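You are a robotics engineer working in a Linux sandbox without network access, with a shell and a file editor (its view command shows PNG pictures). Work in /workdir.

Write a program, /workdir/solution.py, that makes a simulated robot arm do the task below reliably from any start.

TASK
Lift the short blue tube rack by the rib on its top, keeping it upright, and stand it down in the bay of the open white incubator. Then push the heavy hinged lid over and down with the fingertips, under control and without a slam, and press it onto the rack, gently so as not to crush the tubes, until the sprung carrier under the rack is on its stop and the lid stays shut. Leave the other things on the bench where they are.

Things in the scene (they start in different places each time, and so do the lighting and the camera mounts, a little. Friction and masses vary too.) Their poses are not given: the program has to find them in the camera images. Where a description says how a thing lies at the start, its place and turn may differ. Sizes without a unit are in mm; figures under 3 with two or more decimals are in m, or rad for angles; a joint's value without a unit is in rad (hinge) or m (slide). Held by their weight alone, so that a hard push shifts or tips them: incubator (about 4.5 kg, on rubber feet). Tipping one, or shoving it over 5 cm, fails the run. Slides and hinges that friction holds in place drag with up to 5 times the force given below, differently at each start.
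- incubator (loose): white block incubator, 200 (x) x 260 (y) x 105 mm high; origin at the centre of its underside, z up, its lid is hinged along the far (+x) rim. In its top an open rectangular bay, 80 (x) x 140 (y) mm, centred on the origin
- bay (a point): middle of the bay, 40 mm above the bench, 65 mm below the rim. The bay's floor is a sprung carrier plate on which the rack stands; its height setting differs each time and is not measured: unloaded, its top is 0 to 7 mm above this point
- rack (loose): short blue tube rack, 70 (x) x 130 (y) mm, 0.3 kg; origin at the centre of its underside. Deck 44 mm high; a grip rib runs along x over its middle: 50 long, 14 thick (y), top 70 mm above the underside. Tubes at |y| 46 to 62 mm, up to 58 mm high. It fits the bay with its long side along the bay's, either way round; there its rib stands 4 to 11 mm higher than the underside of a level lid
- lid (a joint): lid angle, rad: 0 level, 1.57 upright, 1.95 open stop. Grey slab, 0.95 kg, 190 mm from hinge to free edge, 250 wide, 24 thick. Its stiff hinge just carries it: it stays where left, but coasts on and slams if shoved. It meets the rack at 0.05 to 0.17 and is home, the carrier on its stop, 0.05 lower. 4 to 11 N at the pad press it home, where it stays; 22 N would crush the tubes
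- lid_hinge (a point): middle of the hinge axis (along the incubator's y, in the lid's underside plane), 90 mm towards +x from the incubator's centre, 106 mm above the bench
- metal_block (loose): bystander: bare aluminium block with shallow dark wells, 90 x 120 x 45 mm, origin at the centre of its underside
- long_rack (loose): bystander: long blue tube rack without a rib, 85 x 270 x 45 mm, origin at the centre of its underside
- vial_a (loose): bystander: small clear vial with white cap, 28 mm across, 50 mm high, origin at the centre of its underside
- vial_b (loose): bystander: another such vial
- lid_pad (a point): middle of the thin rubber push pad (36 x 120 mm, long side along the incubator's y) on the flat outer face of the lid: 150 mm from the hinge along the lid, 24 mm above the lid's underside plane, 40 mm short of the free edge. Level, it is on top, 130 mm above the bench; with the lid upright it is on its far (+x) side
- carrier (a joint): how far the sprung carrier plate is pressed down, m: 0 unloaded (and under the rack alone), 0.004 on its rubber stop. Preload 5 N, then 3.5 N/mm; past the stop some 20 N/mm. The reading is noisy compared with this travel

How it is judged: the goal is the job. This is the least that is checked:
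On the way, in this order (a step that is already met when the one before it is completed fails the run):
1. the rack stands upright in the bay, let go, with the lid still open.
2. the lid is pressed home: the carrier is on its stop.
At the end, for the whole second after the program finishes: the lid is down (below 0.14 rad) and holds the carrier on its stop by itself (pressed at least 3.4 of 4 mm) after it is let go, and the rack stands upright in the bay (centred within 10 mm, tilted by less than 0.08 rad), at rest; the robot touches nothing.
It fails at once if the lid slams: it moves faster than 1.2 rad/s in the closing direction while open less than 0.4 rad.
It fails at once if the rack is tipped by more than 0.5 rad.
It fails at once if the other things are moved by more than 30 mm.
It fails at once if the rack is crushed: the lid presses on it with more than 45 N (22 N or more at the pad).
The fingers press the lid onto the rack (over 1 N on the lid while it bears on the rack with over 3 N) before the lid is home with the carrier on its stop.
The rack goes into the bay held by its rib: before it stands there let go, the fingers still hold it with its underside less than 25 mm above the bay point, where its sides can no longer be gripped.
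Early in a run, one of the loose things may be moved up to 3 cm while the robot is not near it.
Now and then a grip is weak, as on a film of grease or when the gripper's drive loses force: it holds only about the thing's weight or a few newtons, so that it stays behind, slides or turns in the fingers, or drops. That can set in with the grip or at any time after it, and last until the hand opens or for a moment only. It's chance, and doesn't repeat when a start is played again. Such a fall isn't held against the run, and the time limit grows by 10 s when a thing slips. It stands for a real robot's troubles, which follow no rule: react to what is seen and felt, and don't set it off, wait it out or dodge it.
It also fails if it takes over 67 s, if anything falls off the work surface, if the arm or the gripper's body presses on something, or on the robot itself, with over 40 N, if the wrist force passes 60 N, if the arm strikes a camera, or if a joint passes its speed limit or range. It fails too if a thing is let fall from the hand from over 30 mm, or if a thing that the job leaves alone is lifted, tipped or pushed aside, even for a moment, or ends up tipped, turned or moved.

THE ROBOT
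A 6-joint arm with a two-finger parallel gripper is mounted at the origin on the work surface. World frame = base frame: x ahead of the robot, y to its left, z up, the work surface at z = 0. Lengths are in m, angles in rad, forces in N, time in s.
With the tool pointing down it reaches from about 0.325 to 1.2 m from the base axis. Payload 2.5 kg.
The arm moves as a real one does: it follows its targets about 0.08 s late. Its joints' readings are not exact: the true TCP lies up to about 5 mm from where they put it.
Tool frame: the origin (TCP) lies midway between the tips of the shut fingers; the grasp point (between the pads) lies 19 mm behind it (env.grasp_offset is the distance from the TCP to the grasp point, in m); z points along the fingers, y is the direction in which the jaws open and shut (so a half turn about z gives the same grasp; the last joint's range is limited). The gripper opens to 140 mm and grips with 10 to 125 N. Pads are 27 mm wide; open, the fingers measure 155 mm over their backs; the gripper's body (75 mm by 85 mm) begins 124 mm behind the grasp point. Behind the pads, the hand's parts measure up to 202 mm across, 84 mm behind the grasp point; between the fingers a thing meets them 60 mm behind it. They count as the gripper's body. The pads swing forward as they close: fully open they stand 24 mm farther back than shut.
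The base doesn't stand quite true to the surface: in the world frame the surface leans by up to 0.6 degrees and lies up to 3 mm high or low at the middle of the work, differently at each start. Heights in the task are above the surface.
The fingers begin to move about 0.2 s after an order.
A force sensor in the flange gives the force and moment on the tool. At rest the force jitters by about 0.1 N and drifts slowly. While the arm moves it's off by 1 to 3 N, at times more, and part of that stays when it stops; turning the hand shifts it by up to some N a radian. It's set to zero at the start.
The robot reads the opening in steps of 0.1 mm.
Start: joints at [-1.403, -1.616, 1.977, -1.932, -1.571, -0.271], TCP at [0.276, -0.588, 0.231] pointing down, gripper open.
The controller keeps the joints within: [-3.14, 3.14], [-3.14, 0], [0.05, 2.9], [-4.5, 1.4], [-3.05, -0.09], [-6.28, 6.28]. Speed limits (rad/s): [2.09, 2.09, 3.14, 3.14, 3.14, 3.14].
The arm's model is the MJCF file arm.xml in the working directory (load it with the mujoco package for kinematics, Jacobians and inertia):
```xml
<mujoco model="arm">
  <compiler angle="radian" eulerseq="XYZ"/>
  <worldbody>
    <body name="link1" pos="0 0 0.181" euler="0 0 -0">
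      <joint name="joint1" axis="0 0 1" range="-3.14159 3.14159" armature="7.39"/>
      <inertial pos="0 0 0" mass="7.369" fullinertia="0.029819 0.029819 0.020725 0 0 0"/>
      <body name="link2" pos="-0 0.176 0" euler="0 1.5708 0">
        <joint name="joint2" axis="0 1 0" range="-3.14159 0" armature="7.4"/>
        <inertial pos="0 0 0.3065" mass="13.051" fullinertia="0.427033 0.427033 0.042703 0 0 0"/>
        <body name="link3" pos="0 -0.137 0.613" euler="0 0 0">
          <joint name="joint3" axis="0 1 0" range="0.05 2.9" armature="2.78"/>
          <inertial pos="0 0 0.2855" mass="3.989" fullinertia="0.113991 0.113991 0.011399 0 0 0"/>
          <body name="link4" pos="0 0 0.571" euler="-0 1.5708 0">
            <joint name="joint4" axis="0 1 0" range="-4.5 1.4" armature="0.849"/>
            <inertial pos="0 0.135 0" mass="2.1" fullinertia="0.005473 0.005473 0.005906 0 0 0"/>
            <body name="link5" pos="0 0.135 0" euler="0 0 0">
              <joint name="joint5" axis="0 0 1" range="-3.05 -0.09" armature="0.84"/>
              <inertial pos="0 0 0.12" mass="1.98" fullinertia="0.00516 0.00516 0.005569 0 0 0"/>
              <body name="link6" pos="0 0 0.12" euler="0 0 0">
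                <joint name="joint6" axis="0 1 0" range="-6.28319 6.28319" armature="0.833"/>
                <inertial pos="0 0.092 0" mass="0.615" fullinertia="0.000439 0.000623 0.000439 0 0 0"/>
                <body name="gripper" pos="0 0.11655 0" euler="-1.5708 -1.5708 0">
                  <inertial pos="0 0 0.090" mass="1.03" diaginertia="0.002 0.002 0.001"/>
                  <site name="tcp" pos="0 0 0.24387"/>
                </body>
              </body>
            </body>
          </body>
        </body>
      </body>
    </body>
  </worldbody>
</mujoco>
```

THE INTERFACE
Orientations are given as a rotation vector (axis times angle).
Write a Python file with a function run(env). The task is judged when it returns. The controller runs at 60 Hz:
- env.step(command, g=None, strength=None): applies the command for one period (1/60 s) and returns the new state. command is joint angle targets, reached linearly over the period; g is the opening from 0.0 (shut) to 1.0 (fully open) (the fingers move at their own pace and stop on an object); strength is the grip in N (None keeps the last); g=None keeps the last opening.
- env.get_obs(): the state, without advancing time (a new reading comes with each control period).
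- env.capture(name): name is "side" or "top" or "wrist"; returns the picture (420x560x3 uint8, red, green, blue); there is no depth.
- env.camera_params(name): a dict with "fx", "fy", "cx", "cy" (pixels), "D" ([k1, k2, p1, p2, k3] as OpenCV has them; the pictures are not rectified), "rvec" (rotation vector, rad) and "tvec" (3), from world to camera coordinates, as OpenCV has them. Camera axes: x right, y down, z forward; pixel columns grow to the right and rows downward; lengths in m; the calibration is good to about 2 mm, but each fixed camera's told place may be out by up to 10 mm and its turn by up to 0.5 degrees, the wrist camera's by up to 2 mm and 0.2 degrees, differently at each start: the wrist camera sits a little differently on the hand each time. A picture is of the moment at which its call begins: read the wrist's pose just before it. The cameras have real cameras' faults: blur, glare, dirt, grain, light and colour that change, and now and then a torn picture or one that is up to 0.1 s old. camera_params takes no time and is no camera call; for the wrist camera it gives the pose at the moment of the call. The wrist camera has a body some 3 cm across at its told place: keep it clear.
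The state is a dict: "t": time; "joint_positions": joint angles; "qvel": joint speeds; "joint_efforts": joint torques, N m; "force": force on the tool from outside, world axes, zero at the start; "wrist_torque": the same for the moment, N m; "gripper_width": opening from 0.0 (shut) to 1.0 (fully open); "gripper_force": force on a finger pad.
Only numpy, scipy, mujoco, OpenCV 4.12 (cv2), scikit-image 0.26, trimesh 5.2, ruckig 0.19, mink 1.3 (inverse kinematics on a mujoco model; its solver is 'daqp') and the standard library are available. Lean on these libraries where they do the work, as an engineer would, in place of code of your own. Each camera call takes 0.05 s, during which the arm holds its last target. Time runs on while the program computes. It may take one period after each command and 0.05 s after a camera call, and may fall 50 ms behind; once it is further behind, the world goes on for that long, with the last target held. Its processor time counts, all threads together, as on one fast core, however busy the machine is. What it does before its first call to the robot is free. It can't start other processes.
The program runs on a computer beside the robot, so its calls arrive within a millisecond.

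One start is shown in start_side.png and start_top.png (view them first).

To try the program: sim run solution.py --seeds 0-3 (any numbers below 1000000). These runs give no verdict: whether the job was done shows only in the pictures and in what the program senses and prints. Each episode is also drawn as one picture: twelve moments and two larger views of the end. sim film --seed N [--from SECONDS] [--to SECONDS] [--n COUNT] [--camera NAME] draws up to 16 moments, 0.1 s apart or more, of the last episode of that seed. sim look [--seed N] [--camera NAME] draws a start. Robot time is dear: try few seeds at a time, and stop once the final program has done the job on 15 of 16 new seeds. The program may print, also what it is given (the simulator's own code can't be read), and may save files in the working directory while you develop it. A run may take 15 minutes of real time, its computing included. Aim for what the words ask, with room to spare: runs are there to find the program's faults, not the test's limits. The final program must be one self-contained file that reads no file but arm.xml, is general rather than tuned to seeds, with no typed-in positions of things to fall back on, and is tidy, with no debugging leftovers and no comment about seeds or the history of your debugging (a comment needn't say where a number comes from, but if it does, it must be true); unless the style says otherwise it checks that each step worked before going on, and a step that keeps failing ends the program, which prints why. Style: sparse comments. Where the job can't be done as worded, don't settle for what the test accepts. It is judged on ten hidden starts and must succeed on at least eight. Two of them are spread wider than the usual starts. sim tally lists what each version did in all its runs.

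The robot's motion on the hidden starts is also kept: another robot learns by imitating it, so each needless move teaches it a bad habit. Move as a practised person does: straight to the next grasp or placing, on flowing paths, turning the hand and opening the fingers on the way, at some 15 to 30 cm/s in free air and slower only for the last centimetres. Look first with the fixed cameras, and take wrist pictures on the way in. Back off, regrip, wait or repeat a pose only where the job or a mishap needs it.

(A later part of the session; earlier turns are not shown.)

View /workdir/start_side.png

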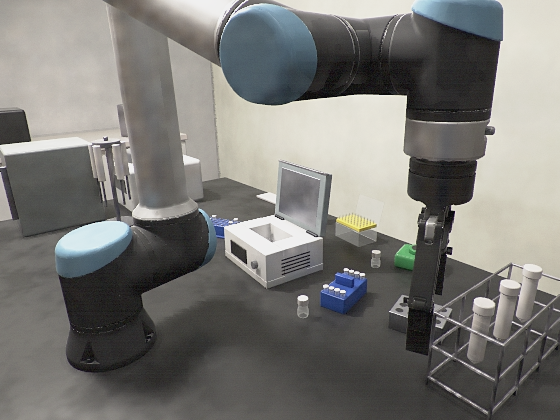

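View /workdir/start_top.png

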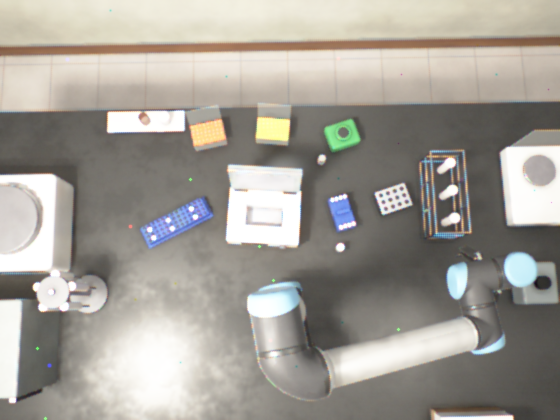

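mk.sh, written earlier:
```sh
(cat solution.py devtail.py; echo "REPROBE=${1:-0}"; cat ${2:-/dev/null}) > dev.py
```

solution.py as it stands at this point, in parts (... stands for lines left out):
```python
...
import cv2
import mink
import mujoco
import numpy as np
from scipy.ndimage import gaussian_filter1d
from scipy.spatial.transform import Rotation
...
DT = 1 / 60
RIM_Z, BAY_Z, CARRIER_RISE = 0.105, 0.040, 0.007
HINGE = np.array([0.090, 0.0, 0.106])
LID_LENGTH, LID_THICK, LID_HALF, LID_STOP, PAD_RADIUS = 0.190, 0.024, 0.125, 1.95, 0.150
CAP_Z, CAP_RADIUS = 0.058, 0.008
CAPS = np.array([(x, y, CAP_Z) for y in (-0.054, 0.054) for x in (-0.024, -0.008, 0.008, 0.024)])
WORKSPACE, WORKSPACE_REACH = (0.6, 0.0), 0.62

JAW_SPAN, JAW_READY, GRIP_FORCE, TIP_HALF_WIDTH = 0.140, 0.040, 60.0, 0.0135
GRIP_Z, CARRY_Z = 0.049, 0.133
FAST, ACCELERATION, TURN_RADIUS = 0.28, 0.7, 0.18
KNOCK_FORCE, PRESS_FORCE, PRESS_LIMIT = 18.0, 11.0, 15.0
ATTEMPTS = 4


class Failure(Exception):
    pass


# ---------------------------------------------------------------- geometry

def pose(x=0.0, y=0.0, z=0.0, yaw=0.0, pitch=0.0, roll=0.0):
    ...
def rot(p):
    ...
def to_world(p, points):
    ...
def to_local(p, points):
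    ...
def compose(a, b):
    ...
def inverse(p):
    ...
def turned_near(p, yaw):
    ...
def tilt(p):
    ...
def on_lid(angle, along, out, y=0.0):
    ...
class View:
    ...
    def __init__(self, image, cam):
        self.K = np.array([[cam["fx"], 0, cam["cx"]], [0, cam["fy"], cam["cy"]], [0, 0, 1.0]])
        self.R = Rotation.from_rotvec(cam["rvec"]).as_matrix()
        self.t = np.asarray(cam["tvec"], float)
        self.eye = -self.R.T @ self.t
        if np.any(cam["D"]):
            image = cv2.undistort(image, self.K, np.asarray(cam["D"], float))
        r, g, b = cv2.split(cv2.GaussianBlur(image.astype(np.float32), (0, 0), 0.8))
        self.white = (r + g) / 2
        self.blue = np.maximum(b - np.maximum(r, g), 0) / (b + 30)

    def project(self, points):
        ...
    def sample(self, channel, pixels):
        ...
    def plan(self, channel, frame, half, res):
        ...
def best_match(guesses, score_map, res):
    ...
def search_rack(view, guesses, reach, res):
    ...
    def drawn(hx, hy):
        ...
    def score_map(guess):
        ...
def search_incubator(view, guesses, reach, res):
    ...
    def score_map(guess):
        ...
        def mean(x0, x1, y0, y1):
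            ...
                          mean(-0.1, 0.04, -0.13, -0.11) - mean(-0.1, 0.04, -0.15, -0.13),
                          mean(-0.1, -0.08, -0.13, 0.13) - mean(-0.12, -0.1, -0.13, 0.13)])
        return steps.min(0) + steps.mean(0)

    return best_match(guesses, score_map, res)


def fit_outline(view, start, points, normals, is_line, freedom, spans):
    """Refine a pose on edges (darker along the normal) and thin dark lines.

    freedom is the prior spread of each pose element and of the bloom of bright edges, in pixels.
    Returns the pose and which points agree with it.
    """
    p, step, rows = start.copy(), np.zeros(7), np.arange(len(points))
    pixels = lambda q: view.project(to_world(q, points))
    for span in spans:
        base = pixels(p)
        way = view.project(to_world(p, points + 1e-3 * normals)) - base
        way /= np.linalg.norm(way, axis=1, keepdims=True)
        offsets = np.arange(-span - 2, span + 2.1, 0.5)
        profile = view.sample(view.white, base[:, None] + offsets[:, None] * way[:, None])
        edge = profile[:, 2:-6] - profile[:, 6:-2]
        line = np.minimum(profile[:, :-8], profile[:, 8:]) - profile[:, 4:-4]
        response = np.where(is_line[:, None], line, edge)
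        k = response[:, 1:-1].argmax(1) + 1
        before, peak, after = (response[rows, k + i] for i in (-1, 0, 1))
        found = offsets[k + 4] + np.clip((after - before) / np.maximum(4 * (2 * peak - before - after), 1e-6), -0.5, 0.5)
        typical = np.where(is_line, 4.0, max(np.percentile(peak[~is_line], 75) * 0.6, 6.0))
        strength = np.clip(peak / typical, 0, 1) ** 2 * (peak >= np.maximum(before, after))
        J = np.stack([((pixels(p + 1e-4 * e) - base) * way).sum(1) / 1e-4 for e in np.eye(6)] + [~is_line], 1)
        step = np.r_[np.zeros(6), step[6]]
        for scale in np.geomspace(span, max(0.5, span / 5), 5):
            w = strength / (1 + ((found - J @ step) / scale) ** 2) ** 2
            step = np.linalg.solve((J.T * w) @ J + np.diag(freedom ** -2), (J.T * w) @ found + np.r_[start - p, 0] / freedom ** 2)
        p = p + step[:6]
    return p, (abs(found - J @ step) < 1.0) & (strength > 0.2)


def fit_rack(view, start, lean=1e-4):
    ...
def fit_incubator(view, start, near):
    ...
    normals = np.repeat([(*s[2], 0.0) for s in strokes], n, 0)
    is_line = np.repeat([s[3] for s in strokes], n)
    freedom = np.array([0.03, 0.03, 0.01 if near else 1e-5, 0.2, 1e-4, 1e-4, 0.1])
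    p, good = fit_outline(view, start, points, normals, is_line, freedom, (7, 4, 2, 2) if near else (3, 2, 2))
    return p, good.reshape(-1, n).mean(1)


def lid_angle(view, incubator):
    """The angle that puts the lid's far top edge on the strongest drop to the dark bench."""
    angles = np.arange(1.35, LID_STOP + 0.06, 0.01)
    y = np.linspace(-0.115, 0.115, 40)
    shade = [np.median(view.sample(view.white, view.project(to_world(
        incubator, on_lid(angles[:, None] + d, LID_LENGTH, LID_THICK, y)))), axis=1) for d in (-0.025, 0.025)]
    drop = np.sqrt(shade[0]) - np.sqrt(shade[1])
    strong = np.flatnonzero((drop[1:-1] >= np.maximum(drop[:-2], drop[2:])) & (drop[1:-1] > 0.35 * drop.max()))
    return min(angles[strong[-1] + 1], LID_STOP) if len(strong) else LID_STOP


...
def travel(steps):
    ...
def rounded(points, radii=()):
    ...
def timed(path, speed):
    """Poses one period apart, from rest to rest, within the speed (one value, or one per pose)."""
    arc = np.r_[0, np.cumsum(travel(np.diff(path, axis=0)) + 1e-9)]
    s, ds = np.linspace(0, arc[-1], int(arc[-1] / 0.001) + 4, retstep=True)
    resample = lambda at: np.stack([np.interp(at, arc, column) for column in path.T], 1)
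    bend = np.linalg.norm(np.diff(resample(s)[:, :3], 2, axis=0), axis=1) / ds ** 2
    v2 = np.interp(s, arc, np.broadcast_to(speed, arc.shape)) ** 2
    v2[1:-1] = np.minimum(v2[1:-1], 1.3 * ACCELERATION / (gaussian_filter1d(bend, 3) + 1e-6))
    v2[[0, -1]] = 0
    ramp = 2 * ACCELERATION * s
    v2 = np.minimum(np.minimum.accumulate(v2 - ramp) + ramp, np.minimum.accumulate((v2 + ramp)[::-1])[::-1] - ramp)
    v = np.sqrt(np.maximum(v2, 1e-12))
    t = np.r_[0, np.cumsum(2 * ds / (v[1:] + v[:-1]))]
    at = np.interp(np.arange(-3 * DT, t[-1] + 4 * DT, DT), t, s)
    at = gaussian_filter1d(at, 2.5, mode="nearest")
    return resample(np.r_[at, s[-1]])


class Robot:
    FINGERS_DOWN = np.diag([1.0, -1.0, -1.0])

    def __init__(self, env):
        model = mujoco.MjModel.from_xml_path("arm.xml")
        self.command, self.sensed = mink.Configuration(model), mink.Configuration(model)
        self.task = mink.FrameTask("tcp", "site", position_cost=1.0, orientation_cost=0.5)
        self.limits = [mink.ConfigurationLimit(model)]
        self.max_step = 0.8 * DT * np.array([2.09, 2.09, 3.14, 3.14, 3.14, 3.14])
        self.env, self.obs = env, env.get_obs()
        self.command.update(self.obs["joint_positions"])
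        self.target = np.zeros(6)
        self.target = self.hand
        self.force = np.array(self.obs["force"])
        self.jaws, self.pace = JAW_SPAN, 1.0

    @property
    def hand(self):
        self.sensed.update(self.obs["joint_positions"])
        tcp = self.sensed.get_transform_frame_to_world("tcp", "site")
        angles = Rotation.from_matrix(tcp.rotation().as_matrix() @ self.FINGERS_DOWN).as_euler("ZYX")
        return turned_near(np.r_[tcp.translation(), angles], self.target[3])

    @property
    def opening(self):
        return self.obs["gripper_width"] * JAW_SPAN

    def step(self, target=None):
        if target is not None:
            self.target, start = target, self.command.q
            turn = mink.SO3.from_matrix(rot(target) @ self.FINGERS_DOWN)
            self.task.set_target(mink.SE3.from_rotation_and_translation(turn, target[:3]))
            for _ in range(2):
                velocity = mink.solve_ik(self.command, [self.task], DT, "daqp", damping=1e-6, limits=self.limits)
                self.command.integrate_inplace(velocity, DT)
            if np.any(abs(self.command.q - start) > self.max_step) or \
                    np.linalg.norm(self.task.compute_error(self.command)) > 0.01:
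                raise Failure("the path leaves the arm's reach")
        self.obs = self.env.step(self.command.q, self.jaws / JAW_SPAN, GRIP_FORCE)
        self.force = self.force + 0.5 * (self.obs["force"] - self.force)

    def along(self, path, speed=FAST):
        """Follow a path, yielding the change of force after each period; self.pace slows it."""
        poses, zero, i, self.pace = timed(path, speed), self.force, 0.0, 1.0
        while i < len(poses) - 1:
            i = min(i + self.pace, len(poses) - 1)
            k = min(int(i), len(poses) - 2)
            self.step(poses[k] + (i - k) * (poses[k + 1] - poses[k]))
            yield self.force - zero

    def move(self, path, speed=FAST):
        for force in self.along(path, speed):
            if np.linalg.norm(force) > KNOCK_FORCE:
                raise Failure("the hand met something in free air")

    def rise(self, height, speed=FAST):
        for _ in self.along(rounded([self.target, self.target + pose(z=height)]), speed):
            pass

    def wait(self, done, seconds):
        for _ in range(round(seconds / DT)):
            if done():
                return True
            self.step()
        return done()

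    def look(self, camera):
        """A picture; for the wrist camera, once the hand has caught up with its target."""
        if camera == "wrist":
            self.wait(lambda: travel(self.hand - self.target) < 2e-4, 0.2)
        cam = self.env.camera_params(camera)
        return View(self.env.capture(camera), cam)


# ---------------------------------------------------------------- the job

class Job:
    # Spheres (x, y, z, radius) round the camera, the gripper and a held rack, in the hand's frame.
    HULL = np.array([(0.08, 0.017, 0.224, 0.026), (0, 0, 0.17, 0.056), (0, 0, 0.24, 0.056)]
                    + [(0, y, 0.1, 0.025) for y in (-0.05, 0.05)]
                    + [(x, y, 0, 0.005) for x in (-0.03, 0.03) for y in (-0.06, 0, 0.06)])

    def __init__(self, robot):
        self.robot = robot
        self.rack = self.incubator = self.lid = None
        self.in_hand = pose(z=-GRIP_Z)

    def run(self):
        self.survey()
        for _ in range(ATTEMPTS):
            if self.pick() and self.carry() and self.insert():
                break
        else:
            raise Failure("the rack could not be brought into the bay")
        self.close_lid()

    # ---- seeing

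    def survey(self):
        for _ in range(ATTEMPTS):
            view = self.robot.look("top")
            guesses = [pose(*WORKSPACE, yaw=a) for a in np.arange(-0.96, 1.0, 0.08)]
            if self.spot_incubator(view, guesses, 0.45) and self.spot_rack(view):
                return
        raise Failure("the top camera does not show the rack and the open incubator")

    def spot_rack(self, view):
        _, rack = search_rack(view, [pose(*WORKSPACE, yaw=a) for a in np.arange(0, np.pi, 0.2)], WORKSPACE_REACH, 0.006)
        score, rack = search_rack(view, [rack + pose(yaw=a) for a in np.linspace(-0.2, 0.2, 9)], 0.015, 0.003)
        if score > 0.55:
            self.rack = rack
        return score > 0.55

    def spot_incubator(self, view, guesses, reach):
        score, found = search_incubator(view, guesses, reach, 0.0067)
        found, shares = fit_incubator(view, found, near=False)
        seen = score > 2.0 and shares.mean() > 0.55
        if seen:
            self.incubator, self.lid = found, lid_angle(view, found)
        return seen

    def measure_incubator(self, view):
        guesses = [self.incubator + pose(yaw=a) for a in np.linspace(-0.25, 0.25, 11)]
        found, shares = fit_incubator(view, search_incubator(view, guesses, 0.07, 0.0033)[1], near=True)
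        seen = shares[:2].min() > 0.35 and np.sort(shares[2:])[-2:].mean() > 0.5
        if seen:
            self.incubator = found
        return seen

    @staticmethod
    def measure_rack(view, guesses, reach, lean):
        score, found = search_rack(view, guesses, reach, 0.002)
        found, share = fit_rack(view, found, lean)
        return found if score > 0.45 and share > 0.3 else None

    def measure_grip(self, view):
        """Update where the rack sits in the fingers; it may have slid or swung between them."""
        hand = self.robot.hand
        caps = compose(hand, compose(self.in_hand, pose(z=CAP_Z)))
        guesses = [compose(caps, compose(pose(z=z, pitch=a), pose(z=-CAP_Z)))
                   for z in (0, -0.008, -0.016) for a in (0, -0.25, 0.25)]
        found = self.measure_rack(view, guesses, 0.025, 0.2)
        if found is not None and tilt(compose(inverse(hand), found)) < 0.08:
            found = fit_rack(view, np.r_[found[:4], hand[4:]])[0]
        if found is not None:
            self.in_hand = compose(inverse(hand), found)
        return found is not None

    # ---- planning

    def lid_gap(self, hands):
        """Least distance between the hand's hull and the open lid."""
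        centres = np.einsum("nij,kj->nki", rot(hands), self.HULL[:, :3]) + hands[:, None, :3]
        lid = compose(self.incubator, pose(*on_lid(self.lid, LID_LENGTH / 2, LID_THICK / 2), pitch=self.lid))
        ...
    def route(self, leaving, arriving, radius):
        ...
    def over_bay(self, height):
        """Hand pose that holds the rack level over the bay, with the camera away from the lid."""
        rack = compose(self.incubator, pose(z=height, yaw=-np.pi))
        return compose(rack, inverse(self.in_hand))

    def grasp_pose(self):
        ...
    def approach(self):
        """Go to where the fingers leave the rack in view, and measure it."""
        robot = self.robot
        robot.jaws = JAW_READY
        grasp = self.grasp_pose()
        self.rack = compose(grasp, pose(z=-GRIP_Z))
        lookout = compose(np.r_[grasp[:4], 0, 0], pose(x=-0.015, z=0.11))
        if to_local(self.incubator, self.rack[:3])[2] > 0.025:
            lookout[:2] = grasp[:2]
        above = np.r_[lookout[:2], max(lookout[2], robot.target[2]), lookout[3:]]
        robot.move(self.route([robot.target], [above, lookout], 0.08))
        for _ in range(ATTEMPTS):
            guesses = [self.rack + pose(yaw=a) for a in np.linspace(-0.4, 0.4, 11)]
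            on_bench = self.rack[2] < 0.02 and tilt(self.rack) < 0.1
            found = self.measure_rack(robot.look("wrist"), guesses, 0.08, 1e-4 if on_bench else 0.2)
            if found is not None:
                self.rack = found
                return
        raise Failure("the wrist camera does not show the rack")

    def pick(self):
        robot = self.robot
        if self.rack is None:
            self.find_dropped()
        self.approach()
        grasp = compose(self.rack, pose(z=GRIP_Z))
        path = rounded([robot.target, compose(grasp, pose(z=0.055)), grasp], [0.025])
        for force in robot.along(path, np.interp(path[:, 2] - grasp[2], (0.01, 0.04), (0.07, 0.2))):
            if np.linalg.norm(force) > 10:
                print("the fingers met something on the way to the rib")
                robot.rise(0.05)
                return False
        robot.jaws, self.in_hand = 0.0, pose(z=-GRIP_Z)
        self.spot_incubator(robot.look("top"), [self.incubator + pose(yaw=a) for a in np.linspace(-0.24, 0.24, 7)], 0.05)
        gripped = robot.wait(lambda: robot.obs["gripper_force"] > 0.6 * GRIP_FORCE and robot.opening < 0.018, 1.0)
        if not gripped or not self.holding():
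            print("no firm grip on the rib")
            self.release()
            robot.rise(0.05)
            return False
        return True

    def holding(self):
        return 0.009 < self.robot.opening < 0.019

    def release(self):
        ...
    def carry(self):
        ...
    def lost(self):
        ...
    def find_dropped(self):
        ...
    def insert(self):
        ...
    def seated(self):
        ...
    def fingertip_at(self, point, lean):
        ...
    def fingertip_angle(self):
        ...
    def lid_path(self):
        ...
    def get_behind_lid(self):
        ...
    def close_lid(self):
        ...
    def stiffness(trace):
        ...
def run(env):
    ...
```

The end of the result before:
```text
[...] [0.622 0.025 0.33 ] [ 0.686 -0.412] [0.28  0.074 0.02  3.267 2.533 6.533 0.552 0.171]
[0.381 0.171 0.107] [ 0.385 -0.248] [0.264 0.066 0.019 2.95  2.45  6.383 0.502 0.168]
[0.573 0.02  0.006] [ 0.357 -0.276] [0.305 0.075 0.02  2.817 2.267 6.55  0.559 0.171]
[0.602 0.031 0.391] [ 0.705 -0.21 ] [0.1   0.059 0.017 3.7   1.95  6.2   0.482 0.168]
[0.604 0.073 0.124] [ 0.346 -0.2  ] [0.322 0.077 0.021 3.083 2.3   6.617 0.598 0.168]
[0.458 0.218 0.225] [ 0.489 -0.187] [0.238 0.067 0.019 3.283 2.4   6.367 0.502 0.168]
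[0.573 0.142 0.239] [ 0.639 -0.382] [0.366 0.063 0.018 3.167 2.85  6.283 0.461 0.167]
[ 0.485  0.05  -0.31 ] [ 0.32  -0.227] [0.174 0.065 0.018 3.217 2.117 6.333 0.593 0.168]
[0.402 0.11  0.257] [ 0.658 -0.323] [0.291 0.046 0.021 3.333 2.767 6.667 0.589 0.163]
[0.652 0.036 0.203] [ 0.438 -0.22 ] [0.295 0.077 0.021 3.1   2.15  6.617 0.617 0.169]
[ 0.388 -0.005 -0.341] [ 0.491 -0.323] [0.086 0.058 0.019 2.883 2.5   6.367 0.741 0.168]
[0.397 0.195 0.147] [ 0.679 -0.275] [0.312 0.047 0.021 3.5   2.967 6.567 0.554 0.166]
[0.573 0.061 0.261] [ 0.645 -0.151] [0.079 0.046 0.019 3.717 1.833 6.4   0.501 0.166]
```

```bash
cd /workdir; sh mk.sh 1; sim run dev.py --seeds 1,6
```

```text
seed 1: ran (8.63 s)
  peaks (forces smoothed over 0.04 s; joint_speed as a share of its limit): {'wrist_N': 5.76, 'joint_speed': 0.63}
  printed:
    0.00 survey (array([ 0.4511, -0.3724,  0.    ,  0.35  ]), array([0.3995, 0.1406, 0.    , 0.1918]), np.float64(1.69))
    1.93 approach [ 0.4583 -0.3947 -0.0018 -2.7816 -0.     -0.    ]
    3.45 pick (True, array([0.3996, 0.1406, 0.    , 0.1889]), np.float64(1.69))
    6.33 carry True
    6.53 measure_incubator (np.True_, array([ 0.408 ,  0.1174, -0.0007,  0.1741]))
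    6.53 measure_grip (False, array([ 0.   ,  0.   , -0.049,  0.   ,  0.   ,  0.   ]))
    6.78 measure_incubator (np.True_, array([ 0.4081,  0.1174, -0.0007,  0.1738]))
    6.78 measure_grip (False, array([ 0.   ,  0.   , -0.049,  0.   ,  0.   ,  0.   ]))
    7.03 measure_incubator (np.True_, array([ 0.408 ,  0.1174, -0.0007,  0.1741]))
    7.03 measure_grip (False, array([ 0.   ,  0.   , -0.049,  0.   ,  0.   ,  0.   ]))
    7.28 measure_incubator (np.True_, array([ 0.4081,  0.1173, -0.0007,  0.174 ]))
    7.28 measure_grip (False, array([ 0.   ,  0.   , -0.049,  0.   ,  0.   ,  0.   ]))
    stopped: the rack could not be lined up with the bay
    i[1. 1. 1. 1.] s0.85 s0.87 s0.91 f1.00/t0.00 i[1. 1. 1. 1.] i[1.  1.  1.  1.  1.  0.6] s0.73 f0.23/t0.18 i[1.  1.  1.  1.  1.  0.6] s0.73 f0.20/t0.21 i[1.  1.  1.  1.  1.  0.6] s0.73 f0.23/t0.16 i[1.  1.  1.  1.  1.  0.6] s0.73 f0.23/t0.18
    tag 82921
seed 6: ran (5.45 s)
  peaks (forces smoothed over 0.04 s; joint_speed as a share of its limit): {'wrist_N': 10.98, 'joint_speed': 0.23}
  printed:
    0.00 survey (array([ 0.5572, -0.3133,  0.    ,  2.15  ]), array([ 0.5084,  0.038 ,  0.    , -0.0312]), np.float64(1.86))
    2.27 approach [ 0.5549 -0.3073  0.0006 -1.0001  0.     -0.    ]
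    3.75 pick (True, array([ 0.5058,  0.0361,  0.    , -0.0645]), np.float64(1.88))
    stopped: the rack met something on the way to the bay
    i[1.  1.  0.9 0.6] s0.83 s0.83 s0.88 f1.00/t0.00 i[1.  1.  0.6 0.7]
    tag 30604
seed 1 drawn, picture: /workdir/pics/film_7_1.png
seed 6 drawn, picture: /workdir/pics/film_7_6.png
2 run
```

```bash
cd /workdir; cat > ins.py <<'E'
import pickle,sys
from solution import *
np.set_printoptions(precision=4,suppress=True,linewidth=170)
log,pics,inc=pickle.load(open(f'd/run{sys.argv[1]}.pkl','rb'))
t0,t1,st=map(float,sys.argv[2:5])
class E:
    def get_obs(s): return log[0][0]
r=Robot(E())
for o,tg,g in log[::int(st)]:
    if t0<=o['t']<=t1:
        r.obs=o; print(f"{o['t']:.2f}",tg[:3],(r.hand-tg)[:3]*1e3,np.round(o['force'],1),f"{g*140:.0f} {o['gripper_width']*140:.1f} {o['gripper_force']:.1f}")
E
python ins.py 30604 2.9 5 2; python - <<'E'
import pickle,cv2,numpy as np
log,pics,inc=pickle.load(open('/workdir/d/run82921.pkl','rb'))
im=pics[3][1]; cv2.imwrite('/workdir/d/m.png',cv2.resize(im[120:320,150:430,::-1],None,fx=4,fy=4,interpolation=cv2.INTER_CUBIC))
E
```

View /workdir/d/m.png

```text
2.92 [ 0.5549 -0.3073  0.0801] [-0.2013  0.2171 12.8024] [-0.8 -0.3 -1.8] 40 40.0 0.0
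2.95 [ 0.5549 -0.3073  0.0752] [-0.1233  0.1179 11.5623] [-1.5 -0.2 -1.7] 40 40.0 0.0
2.98 [ 0.5549 -0.3073  0.0709] [-0.1273  0.0986 10.1751] [-1.4 -0.7 -0.5] 40 40.0 0.0
3.02 [ 0.5549 -0.3073  0.0673] [-0.1581  0.1286  8.8186] [-1.2  0.4 -1. ] 40 40.0 0.0
3.05 [ 0.5549 -0.3073  0.064 ] [-0.1689  0.1314  7.627 ] [-0.4  0.8 -0.1] 40 40.0 0.0
3.08 [ 0.5549 -0.3073  0.0612] [-0.151   0.1207  6.6331] [-0.1  0.8 -0.6] 40 40.0 0.0
3.12 [ 0.5549 -0.3073  0.0587] [-0.1612  0.1305  5.8979] [-0.6  0.7  0.3] 40 40.0 0.0
3.15 [ 0.5549 -0.3073  0.0563] [-0.158   0.1349  5.3012] [-0.7  1.5  0.3] 40 40.0 0.0
3.18 [ 0.5549 -0.3073  0.0542] [-0.1493  0.1216  4.851 ] [0.1 1.1 1.1] 40 40.0 0.0
3.22 [ 0.5549 -0.3073  0.0523] [-0.1199  0.0972  4.3112] [0.1 0.6 0.9] 40 40.0 0.0
3.25 [ 0.5549 -0.3073  0.051 ] [-0.1031  0.0891  3.5035] [-0.7  0.4  0.2] 40 40.0 0.0
3.28 [ 0.5549 -0.3073  0.0502] [-0.12    0.1025  2.4677] [-0.6 -0.2 -0.3] 40 40.0 0.0
3.32 [ 0.5549 -0.3073  0.0498] [-0.1521  0.1299  1.4342] [-0.4  0.1 -0.4] 40 40.0 0.0
3.35 [ 0.5549 -0.3073  0.0497] [-0.1684  0.1472  0.6498] [-0.4  0.4 -0.2] 40 40.0 0.0
3.43 [ 0.5549 -0.3073  0.0496] [-0.1226  0.1078 -0.0925] [-0.6  0.   0.2] 0 40.0 0.0
3.47 [ 0.5549 -0.3073  0.0496] [-0.082   0.0787 -0.1146] [-0.4 -0.1  0.1] 0 40.0 0.0
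3.50 [ 0.5549 -0.3073  0.0496] [-0.0481  0.049  -0.0899] [-0.4 -0.1  0.3] 0 40.0 0.0
3.53 [ 0.5549 -0.3073  0.0496] [-0.0312  0.0285 -0.0636] [-0.6 -0.1  0.3] 0 40.0 0.0
3.57 [ 0.5549 -0.3073  0.0496] [-0.012   0.0071 -0.0279] [-0.6 -0.1  0.2] 0 40.0 0.0
3.60 [ 0.5549 -0.3073  0.0496] [-0.0099  0.0132 -0.0238] [-0.3 -0.1  0.3] 0 40.0 0.0
3.63 [ 0.5549 -0.3073  0.0496] [-0.0004 -0.007  -0.0062] [-0.4 -0.1  0.2] 0 37.6 0.0
3.67 [ 0.5549 -0.3073  0.0496] [-0.003  -0.0038 -0.0036] [-0.5 -0.1  0.1] 0 30.1 0.0
3.70 [ 0.5549 -0.3073  0.0496] [ 0.0084 -0.0158  0.0055] [-0.3  0.2  0.1] 0 21.8 0.0
3.73 [ 0.5549 -0.3073  0.0496] [ 0.0025 -0.0057 -0.0045] [-3.4 -0.1  7. ] 0 13.6 5.7
3.77 [ 0.5549 -0.3073  0.0497] [ 0.13   -0.1958  0.2142] [ 0.6 -0.  -0.1] 0 11.0 58.8
3.80 [ 0.5549 -0.3073  0.05  ] [ 0.1824 -0.1685 -0.0947] [ 0.4 -0.9  1.1] 0 11.0 58.9
3.83 [ 0.5549 -0.3073  0.0507] [ 0.1589 -0.1353 -0.6747] [-0.1 -0.8 -1.5] 0 11.0 58.7
3.87 [ 0.5549 -0.3073  0.0519] [-0.029   0.0193 -1.7368] [-0.7 -0.  -3.8] 0 11.0 58.6
3.90 [ 0.5549 -0.3073  0.0538] [-0.1869  0.1722 -3.1483] [-0.7  0.4 -3.6] 0 11.0 58.6
3.93 [ 0.5549 -0.3073  0.0564] [-0.3008  0.2714 -4.7423] [-0.   0.6 -4.4] 0 11.0 58.6
3.97 [ 0.5549 -0.3073  0.0598] [-0.3707  0.3432 -6.4046] [-0.4  1.1 -4.1] 0 11.0 58.6
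4.00 [ 0.5549 -0.3073  0.0639] [-0.4194  0.3824 -8.0857] [-0.9  0.4 -3.7] 0 11.0 58.6
4.03 [ 0.5549 -0.3073  0.0689] [-0.4419  0.4017 -9.7826] [-0.8 -0.5 -4.2] 0 11.0 58.6
4.07 [ 0.5549 -0.3073  0.0746] [ -0.4567   0.4144 -11.486 ] [-1.3 -0.2 -4. ] 0 11.0 58.6
4.10 [ 0.5549 -0.3073  0.081 ] [ -0.4552   0.4151 -13.1791] [-0.8 -0.4 -3.9] 0 11.0 58.6
4.13 [ 0.5549 -0.3073  0.0883] [ -0.4519   0.4144 -14.8686] [-0.7  0.3 -4.5] 0 11.0 58.6
```

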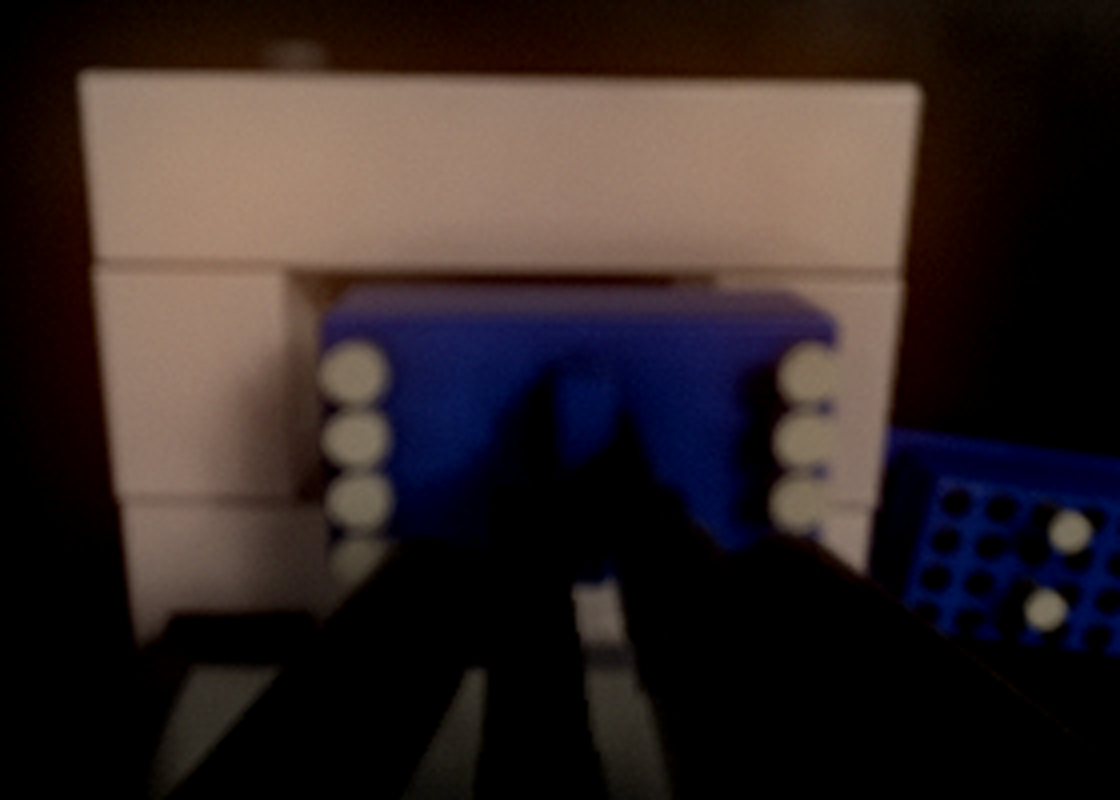

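```bash
cd /workdir; python - <<'E'
s=open('solution.py').read()
a=s.index("def fit_outline"); b=s.index("def lid_angle")
s=s[:a]+'''def stroke(a, b, normal, kind, n=25):
    """Outline rows (point, outward normal, kind) along a straight line."""
    return np.c_[np.linspace(a, b, n), np.tile((*normal, kind), (n, 1))]


def fit_outline(view, start, outline, freedom, spans):
    """Refine a pose on an outline; returns it and which of the outline's points agree with it.

    freedom is the prior spread of each pose element and of the bloom of white edges (in pixels).
    """
    points, normals, kind = outline[:, :3], outline[:, 3:6], outline[:, 6]
    p, step, rows, freedom = start.copy(), np.zeros(7), np.arange(len(points)), np.array(freedom)
    pixels = lambda q: view.project(to_world(q, points))
    for span in spans:
        base = pixels(p)
        way = view.project(to_world(p, points + 1e-3 * normals)) - base
        way /= np.linalg.norm(way, axis=1, keepdims=True)
        offsets = np.arange(-span - 2, span + 2.1, 0.5)
        across = base[:, None] + offsets[:, None] * way[:, None]
        profile = np.where(kind[:, None] == BLUE_EDGE, view.sample(view.chroma, across), view.sample(view.white, across))
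        edge = profile[:, 2:-6] - profile[:, 6:-2]
        line = np.minimum(profile[:, :-8], profile[:, 8:]) - profile[:, 4:-4]
        response = np.where(kind[:, None] == DARK_LINE, line, edge)
        k = response[:, 1:-1].argmax(1) + 1
        before, peak, after = (response[rows, k + i] for i in (-1, 0, 1))
        found = offsets[k + 4] + np.clip((after - before) / np.maximum(4 * (2 * peak - before - after), 1e-6), -0.5, 0.5)
        typical = np.where(kind == WHITE_EDGE, max(np.percentile(peak[kind == WHITE_EDGE], 75) * 0.6, 6.0), 4.0)
        strength = np.clip(peak / typical, 0, 1) ** 2 * (peak >= np.maximum(before, after))
        J = np.stack([((pixels(p + 1e-4 * e) - base) * way).sum(1) / 1e-4 for e in np.eye(6)] + [kind == WHITE_EDGE], 1)
        step = np.r_[np.zeros(6), step[6]]
        for scale in np.geomspace(span, max(0.5, span / 5), 5):
            weighted = J.T * strength / (1 + ((found - J @ step) / scale) ** 2) ** 2
            step = np.linalg.solve(weighted @ J + np.diag(freedom ** -2), weighted @ found + np.r_[start - p, 0] / freedom ** 2)
        p = p + step[:6]
    return p, (abs(found - J @ step) < 1.0) & (strength > 0.2)


def fit_rack(view, start, lean, held=False):
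    """Pose from the caps' rims and the share of them that agrees; lean frees its tilt.

    A held rack can only swing about the jaws' axis, which its lower edge shows.
    """
    a = np.linspace(0, 2 * np.pi, 32, endpoint=False)
    normals = np.tile(np.c_[np.cos(a), np.sin(a), 0 * a], (len(CAPS), 1))
    points = np.repeat(CAPS, len(a), 0) + CAP_RADIUS * normals
    apart = (np.linalg.norm(points[:, None] - CAPS, axis=2) < 1.3 * CAP_RADIUS).sum(1) == 1
    against_deck = (normals[:, 1] * np.sign(points[:, 1]) < 0.1) | (start[2] < 0.02)
    outline = np.c_[points, normals, np.full(len(points), WHITE_EDGE)][apart & against_deck]
    if held:
        outline = np.vstack([outline[outline[:, 0] > -0.016],
                             stroke((0.035, -0.055, 0), (0.035, 0.055, 0), (1, 0, 0), BLUE_EDGE)])
    freedom = (0.02, 0.02, 0.02, 0.2, lean, 1e-4 if held else lean, 0.5)
    p, good = fit_outline(view, start, outline, freedom, (4, 3, 2, 2))
    return p, min(good[(outline[:, 6] == WHITE_EDGE) & (outline[:, 1] * side > 0)].mean() for side in (-1, 1))


def fit_incubator(view, start, near):
    """Pose from the top's outer edges and, from near by, the seams in line with the bay's rim."""
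    lines = [((-0.095, s * 0.13), (0.035, s * 0.13), (0, s, 0), WHITE_EDGE) for s in (-1, 1)]
    front_face_hidden = to_local(start, view.eye)[0] > -0.098
    if front_face_hidden or not near:
        lines += [((-0.1, s * 0.005), (-0.1, s * 0.125), (-1, 0, 0), WHITE_EDGE) for s in (-1, 1)]
    if near:
        lines += [((-0.04, s * 0.075), (-0.04, s * 0.125), (1, 0, 0), DARK_LINE) for s in (-1, 1)]
    outline = np.vstack([stroke((*a, RIM_Z), (*b, RIM_Z), normal, kind) for a, b, normal, kind in lines])
    freedom = (0.03, 0.03, 0.01 if near else 1e-5, 0.2, 1e-4, 1e-4, 0.1)
    p, good = fit_outline(view, start, outline, freedom, (7, 4, 2, 2) if near else (3, 2, 2))
    return p, good.reshape(len(lines), -1).mean(1)


'''+s[b:]
s=s.replace("        self.blue = np","        self.chroma = b - self.white\n        self.blue = np")
s=s.replace("ATTEMPTS = 4\n","ATTEMPTS = 4\nWHITE_EDGE, BLUE_EDGE, DARK_LINE = range(3)\n")
s=s.replace("guesses, reach, lean):","guesses, reach, lean, held=False):").replace("fit_rack(view, found, lean)","fit_rack(view, found, lean, held)").replace("share > 0.3 else","share > 0.4 else")
a=s.index("        found = self.measure_rack(view, guesses, 0.025, 0.2)"); b=s.index("        if found is not None:\n            self.in_hand")
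s=s[:a]+"        found = self.measure_rack(view, guesses, 0.025, 0.2, held=True)\n"+s[b:]
s=s.replace("""robot.opening < 0.018, 1.0)
""","""robot.opening < 0.018, 1.0)
        robot.wait(lambda: False, 0.07)
""")
s=s.replace("0.009 < self.robot.opening","0.007 < self.robot.opening")
open('solution.py','w').write(s)
E
cat > t2.py <<'E'
import pickle,sys
from solution import *
np.set_printoptions(precision=4,suppress=True,linewidth=170)
log,pics,inc=pickle.load(open(f'd/run{sys.argv[1]}.pkl','rb'))
class E:
    def get_obs(s): return log[0][0]
r=Robot(E()); j=Job(r)
for n,im,c,t,q in pics[3:]:
    v=View(im,c); r.obs={'joint_positions':q}; h=r.hand
    for a in (-.25,-.12,0,.12,.25):
        g=compose(compose(h,pose(z=.009)),compose(pose(pitch=a),pose(z=-CAP_Z)))
        s,g=search_rack(v,[g],.025,.002); p,sh=fit_rack(v,g,.2,True); print(a,round(s,3),compose(inverse(h),p),round(sh,2))
    print()
E
python t2.py 82921
```

```text
-0.25 0.724 [ 0.0078  0.0026 -0.0481 -0.0051 -0.1233 -0.    ] 0.84
-0.12 0.723 [ 0.0005  0.0024 -0.0486 -0.0062 -0.0104 -0.    ] 1.0
0 0.715 [ 0.0005  0.0024 -0.0486 -0.0055 -0.0114 -0.    ] 1.0
0.12 0.706 [-0.0088  0.0026 -0.0474 -0.0065  0.1408 -0.    ] 0.9
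0.25 0.698 [ 0.0005  0.0024 -0.0486 -0.0062 -0.0099 -0.    ] 1.0

-0.25 0.719 [ 0.008   0.0025 -0.048  -0.0047 -0.1268 -0.    ] 0.84
-0.12 0.718 [ 0.0003  0.0024 -0.0487 -0.006  -0.0091 -0.    ] 1.0
0 0.711 [ 0.0004  0.0024 -0.0485 -0.0062 -0.0085 -0.    ] 1.0
0.12 0.704 [-0.0087  0.0025 -0.0474 -0.0068  0.14   -0.    ] 0.9
0.25 0.696 [-0.0087  0.0026 -0.0474 -0.0073  0.1399 -0.    ] 0.9

-0.25 0.724 [ 0.0054  0.0025 -0.0487 -0.0055 -0.0886 -0.    ] 0.97
-0.12 0.723 [ 0.0005  0.0024 -0.0488 -0.0052 -0.0131 -0.    ] 1.0
0 0.715 [ 0.0005  0.0024 -0.0486 -0.0052 -0.0122 -0.    ] 1.0
0.12 0.706 [-0.0087  0.0026 -0.0474 -0.006   0.1391 -0.    ] 0.87
0.25 0.698 [ 0.0005  0.0024 -0.0487 -0.0056 -0.0113 -0.    ] 1.0

-0.25 0.724 [ 0.0081  0.0026 -0.0482 -0.0042 -0.1295 -0.    ] 0.84
-0.12 0.723 [ 0.0073  0.0026 -0.0483 -0.0043 -0.1172 -0.    ] 0.87
0 0.715 [ 0.0005  0.0024 -0.0486 -0.0055 -0.0109 -0.    ] 1.0
0.12 0.706 [-0.0087  0.0026 -0.0468 -0.0074  0.1427 -0.    ] 0.87
0.25 0.698 [ 0.0005  0.0024 -0.0484 -0.0054 -0.0104 -0.    ] 1.0
```

```bash
cd /workdir; python - <<'E'
s=open('solution.py').read()
s=s.replace("""    return p, min(good[(outline[:, 6] == WHITE_EDGE) & (outline[:, 1] * side > 0)].mean() for side in (-1, 1))
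""","""    on_cap = outline[:, 6] == WHITE_EDGE
    share = min(good[on_cap & (outline[:, 1] * side > 0)].mean() for side in (-1, 1))
    return p, share * (0.7 + 0.3 * good[~on_cap].mean() if held else 1)
""")
s=s.replace("guesses, reach, lean, held=False):","guesses, reach, lean):").replace("fit_rack(view, found, lean, held)","fit_rack(view, found, lean)")
a=s.index("        hand = self.robot.hand\n        caps"); b=s.index("    # ---- planning")
s=s[:a]+'''        hand = self.robot.hand
        guesses = [compose(hand, pose(z=-GRIP_Z - slid)) for slid in (0, 0.006, 0.012, 0.018)]
        score, rough = search_rack(view, guesses, 0.024, 0.002)
        caps, best, found = compose(rough, pose(z=CAP_Z)), 0.0, None
        for swing in (0, -0.12, 0.12, -0.25, 0.25, -0.4, 0.4):
            fitted, share = fit_rack(view, compose(compose(caps, pose(pitch=swing)), pose(z=-CAP_Z)), 0.2, held=True)
            if share > best + 0.05:
                best, found = share, fitted
            if best > 0.85:
                break
        seen = score > 0.4 and best > 0.4
        if seen:
            self.in_hand = compose(inverse(hand), found)
        return seen

'''+s[b:]
s=s.replace('''        rack = compose(self.incubator, pose(z=height, yaw=-np.pi))
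        return compose(rack, inverse(self.in_hand))''','''        swing = self.in_hand[4] if abs(self.in_hand[4]) < 0.04 else 0.0
        rack = compose(self.incubator, pose(z=height, yaw=-np.pi, pitch=swing))
        return compose(rack, inverse(self.in_hand))''')
open('solution.py','w').write(s)
E
sh mk.sh 1; sim run dev.py --seeds 1,6
```

```text
seed 1: ran (22.45 s)
  peaks (forces smoothed over 0.04 s; joint_speed as a share of its limit): {'wrist_N': 17.68, 'joint_speed': 0.63}
  printed:
    0.00 survey (array([ 0.4511, -0.3724,  0.    ,  0.35  ]), array([0.3995, 0.1406, 0.    , 0.1918]), np.float64(1.69))
    1.93 approach [ 0.4583 -0.3947 -0.0018 -2.7812 -0.     -0.    ]
    3.52 pick (True, array([0.3996, 0.1406, 0.    , 0.1888]), np.float64(1.69))
    6.40 carry True
    6.60 measure_incubator (np.True_, array([ 0.408 ,  0.1174, -0.0007,  0.1741]))
    6.60 measure_grip (np.True_, array([ 0.0004,  0.0024, -0.0488, -0.0068, -0.0105, -0.    ]))
    8.87 seated (True, array([0.    , 0.    , 0.0406]))
    the lid is home at 0.03 rad, pressed with 11.3 N
    15.63 close_lid 
    i[1. 1. 1. 1.] s0.85 s0.87 s0.91 f1.00/t0.00 i[1. 1. 1. 1.] i[1.  1.  1.  1.  1.  0.6] s0.72 f1.00/t0.01 s0.64 f0.70/t0.05
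    tag 82921
seed 6: ran (22.32 s)
  peaks (forces smoothed over 0.04 s; joint_speed as a share of its limit): {'wrist_N': 16.85, 'joint_speed': 0.65}
  printed:
    0.00 survey (array([ 0.5572, -0.3133,  0.    ,  2.15  ]), array([ 0.5084,  0.038 ,  0.    , -0.0312]), np.float64(1.86))
    2.27 approach [ 0.5549 -0.3073  0.0005 -1.      0.     -0.    ]
    3.82 pick (True, array([ 0.5057,  0.0361,  0.    , -0.0644]), np.float64(1.88))
    6.18 carry True
    6.38 measure_incubator (np.True_, array([ 0.507 ,  0.043 ,  0.0025, -0.0561]))
    6.38 measure_grip (np.True_, array([ 0.0003,  0.0007, -0.0489, -6.2829,  0.0197,  0.    ]))
    8.43 seated (True, array([0.0001, 0.    , 0.0428]))
    the lid is home at 0.05 rad, pressed with 11.3 N
    15.48 close_lid 
    i[1.  1.  0.9 0.6] s0.83 s0.83 s0.88 f1.00/t0.00 i[1.  1.  0.7 0.6] i[1.  1.  1.  1.  0.7 1. ] s0.80 f0.86/t0.02 s0.79 f0.64/t0.03
    tag 30604
seed 1 drawn, picture: /workdir/pics/film_9_1.png
seed 6 drawn, picture: /workdir/pics/film_9_6.png
2 run
```

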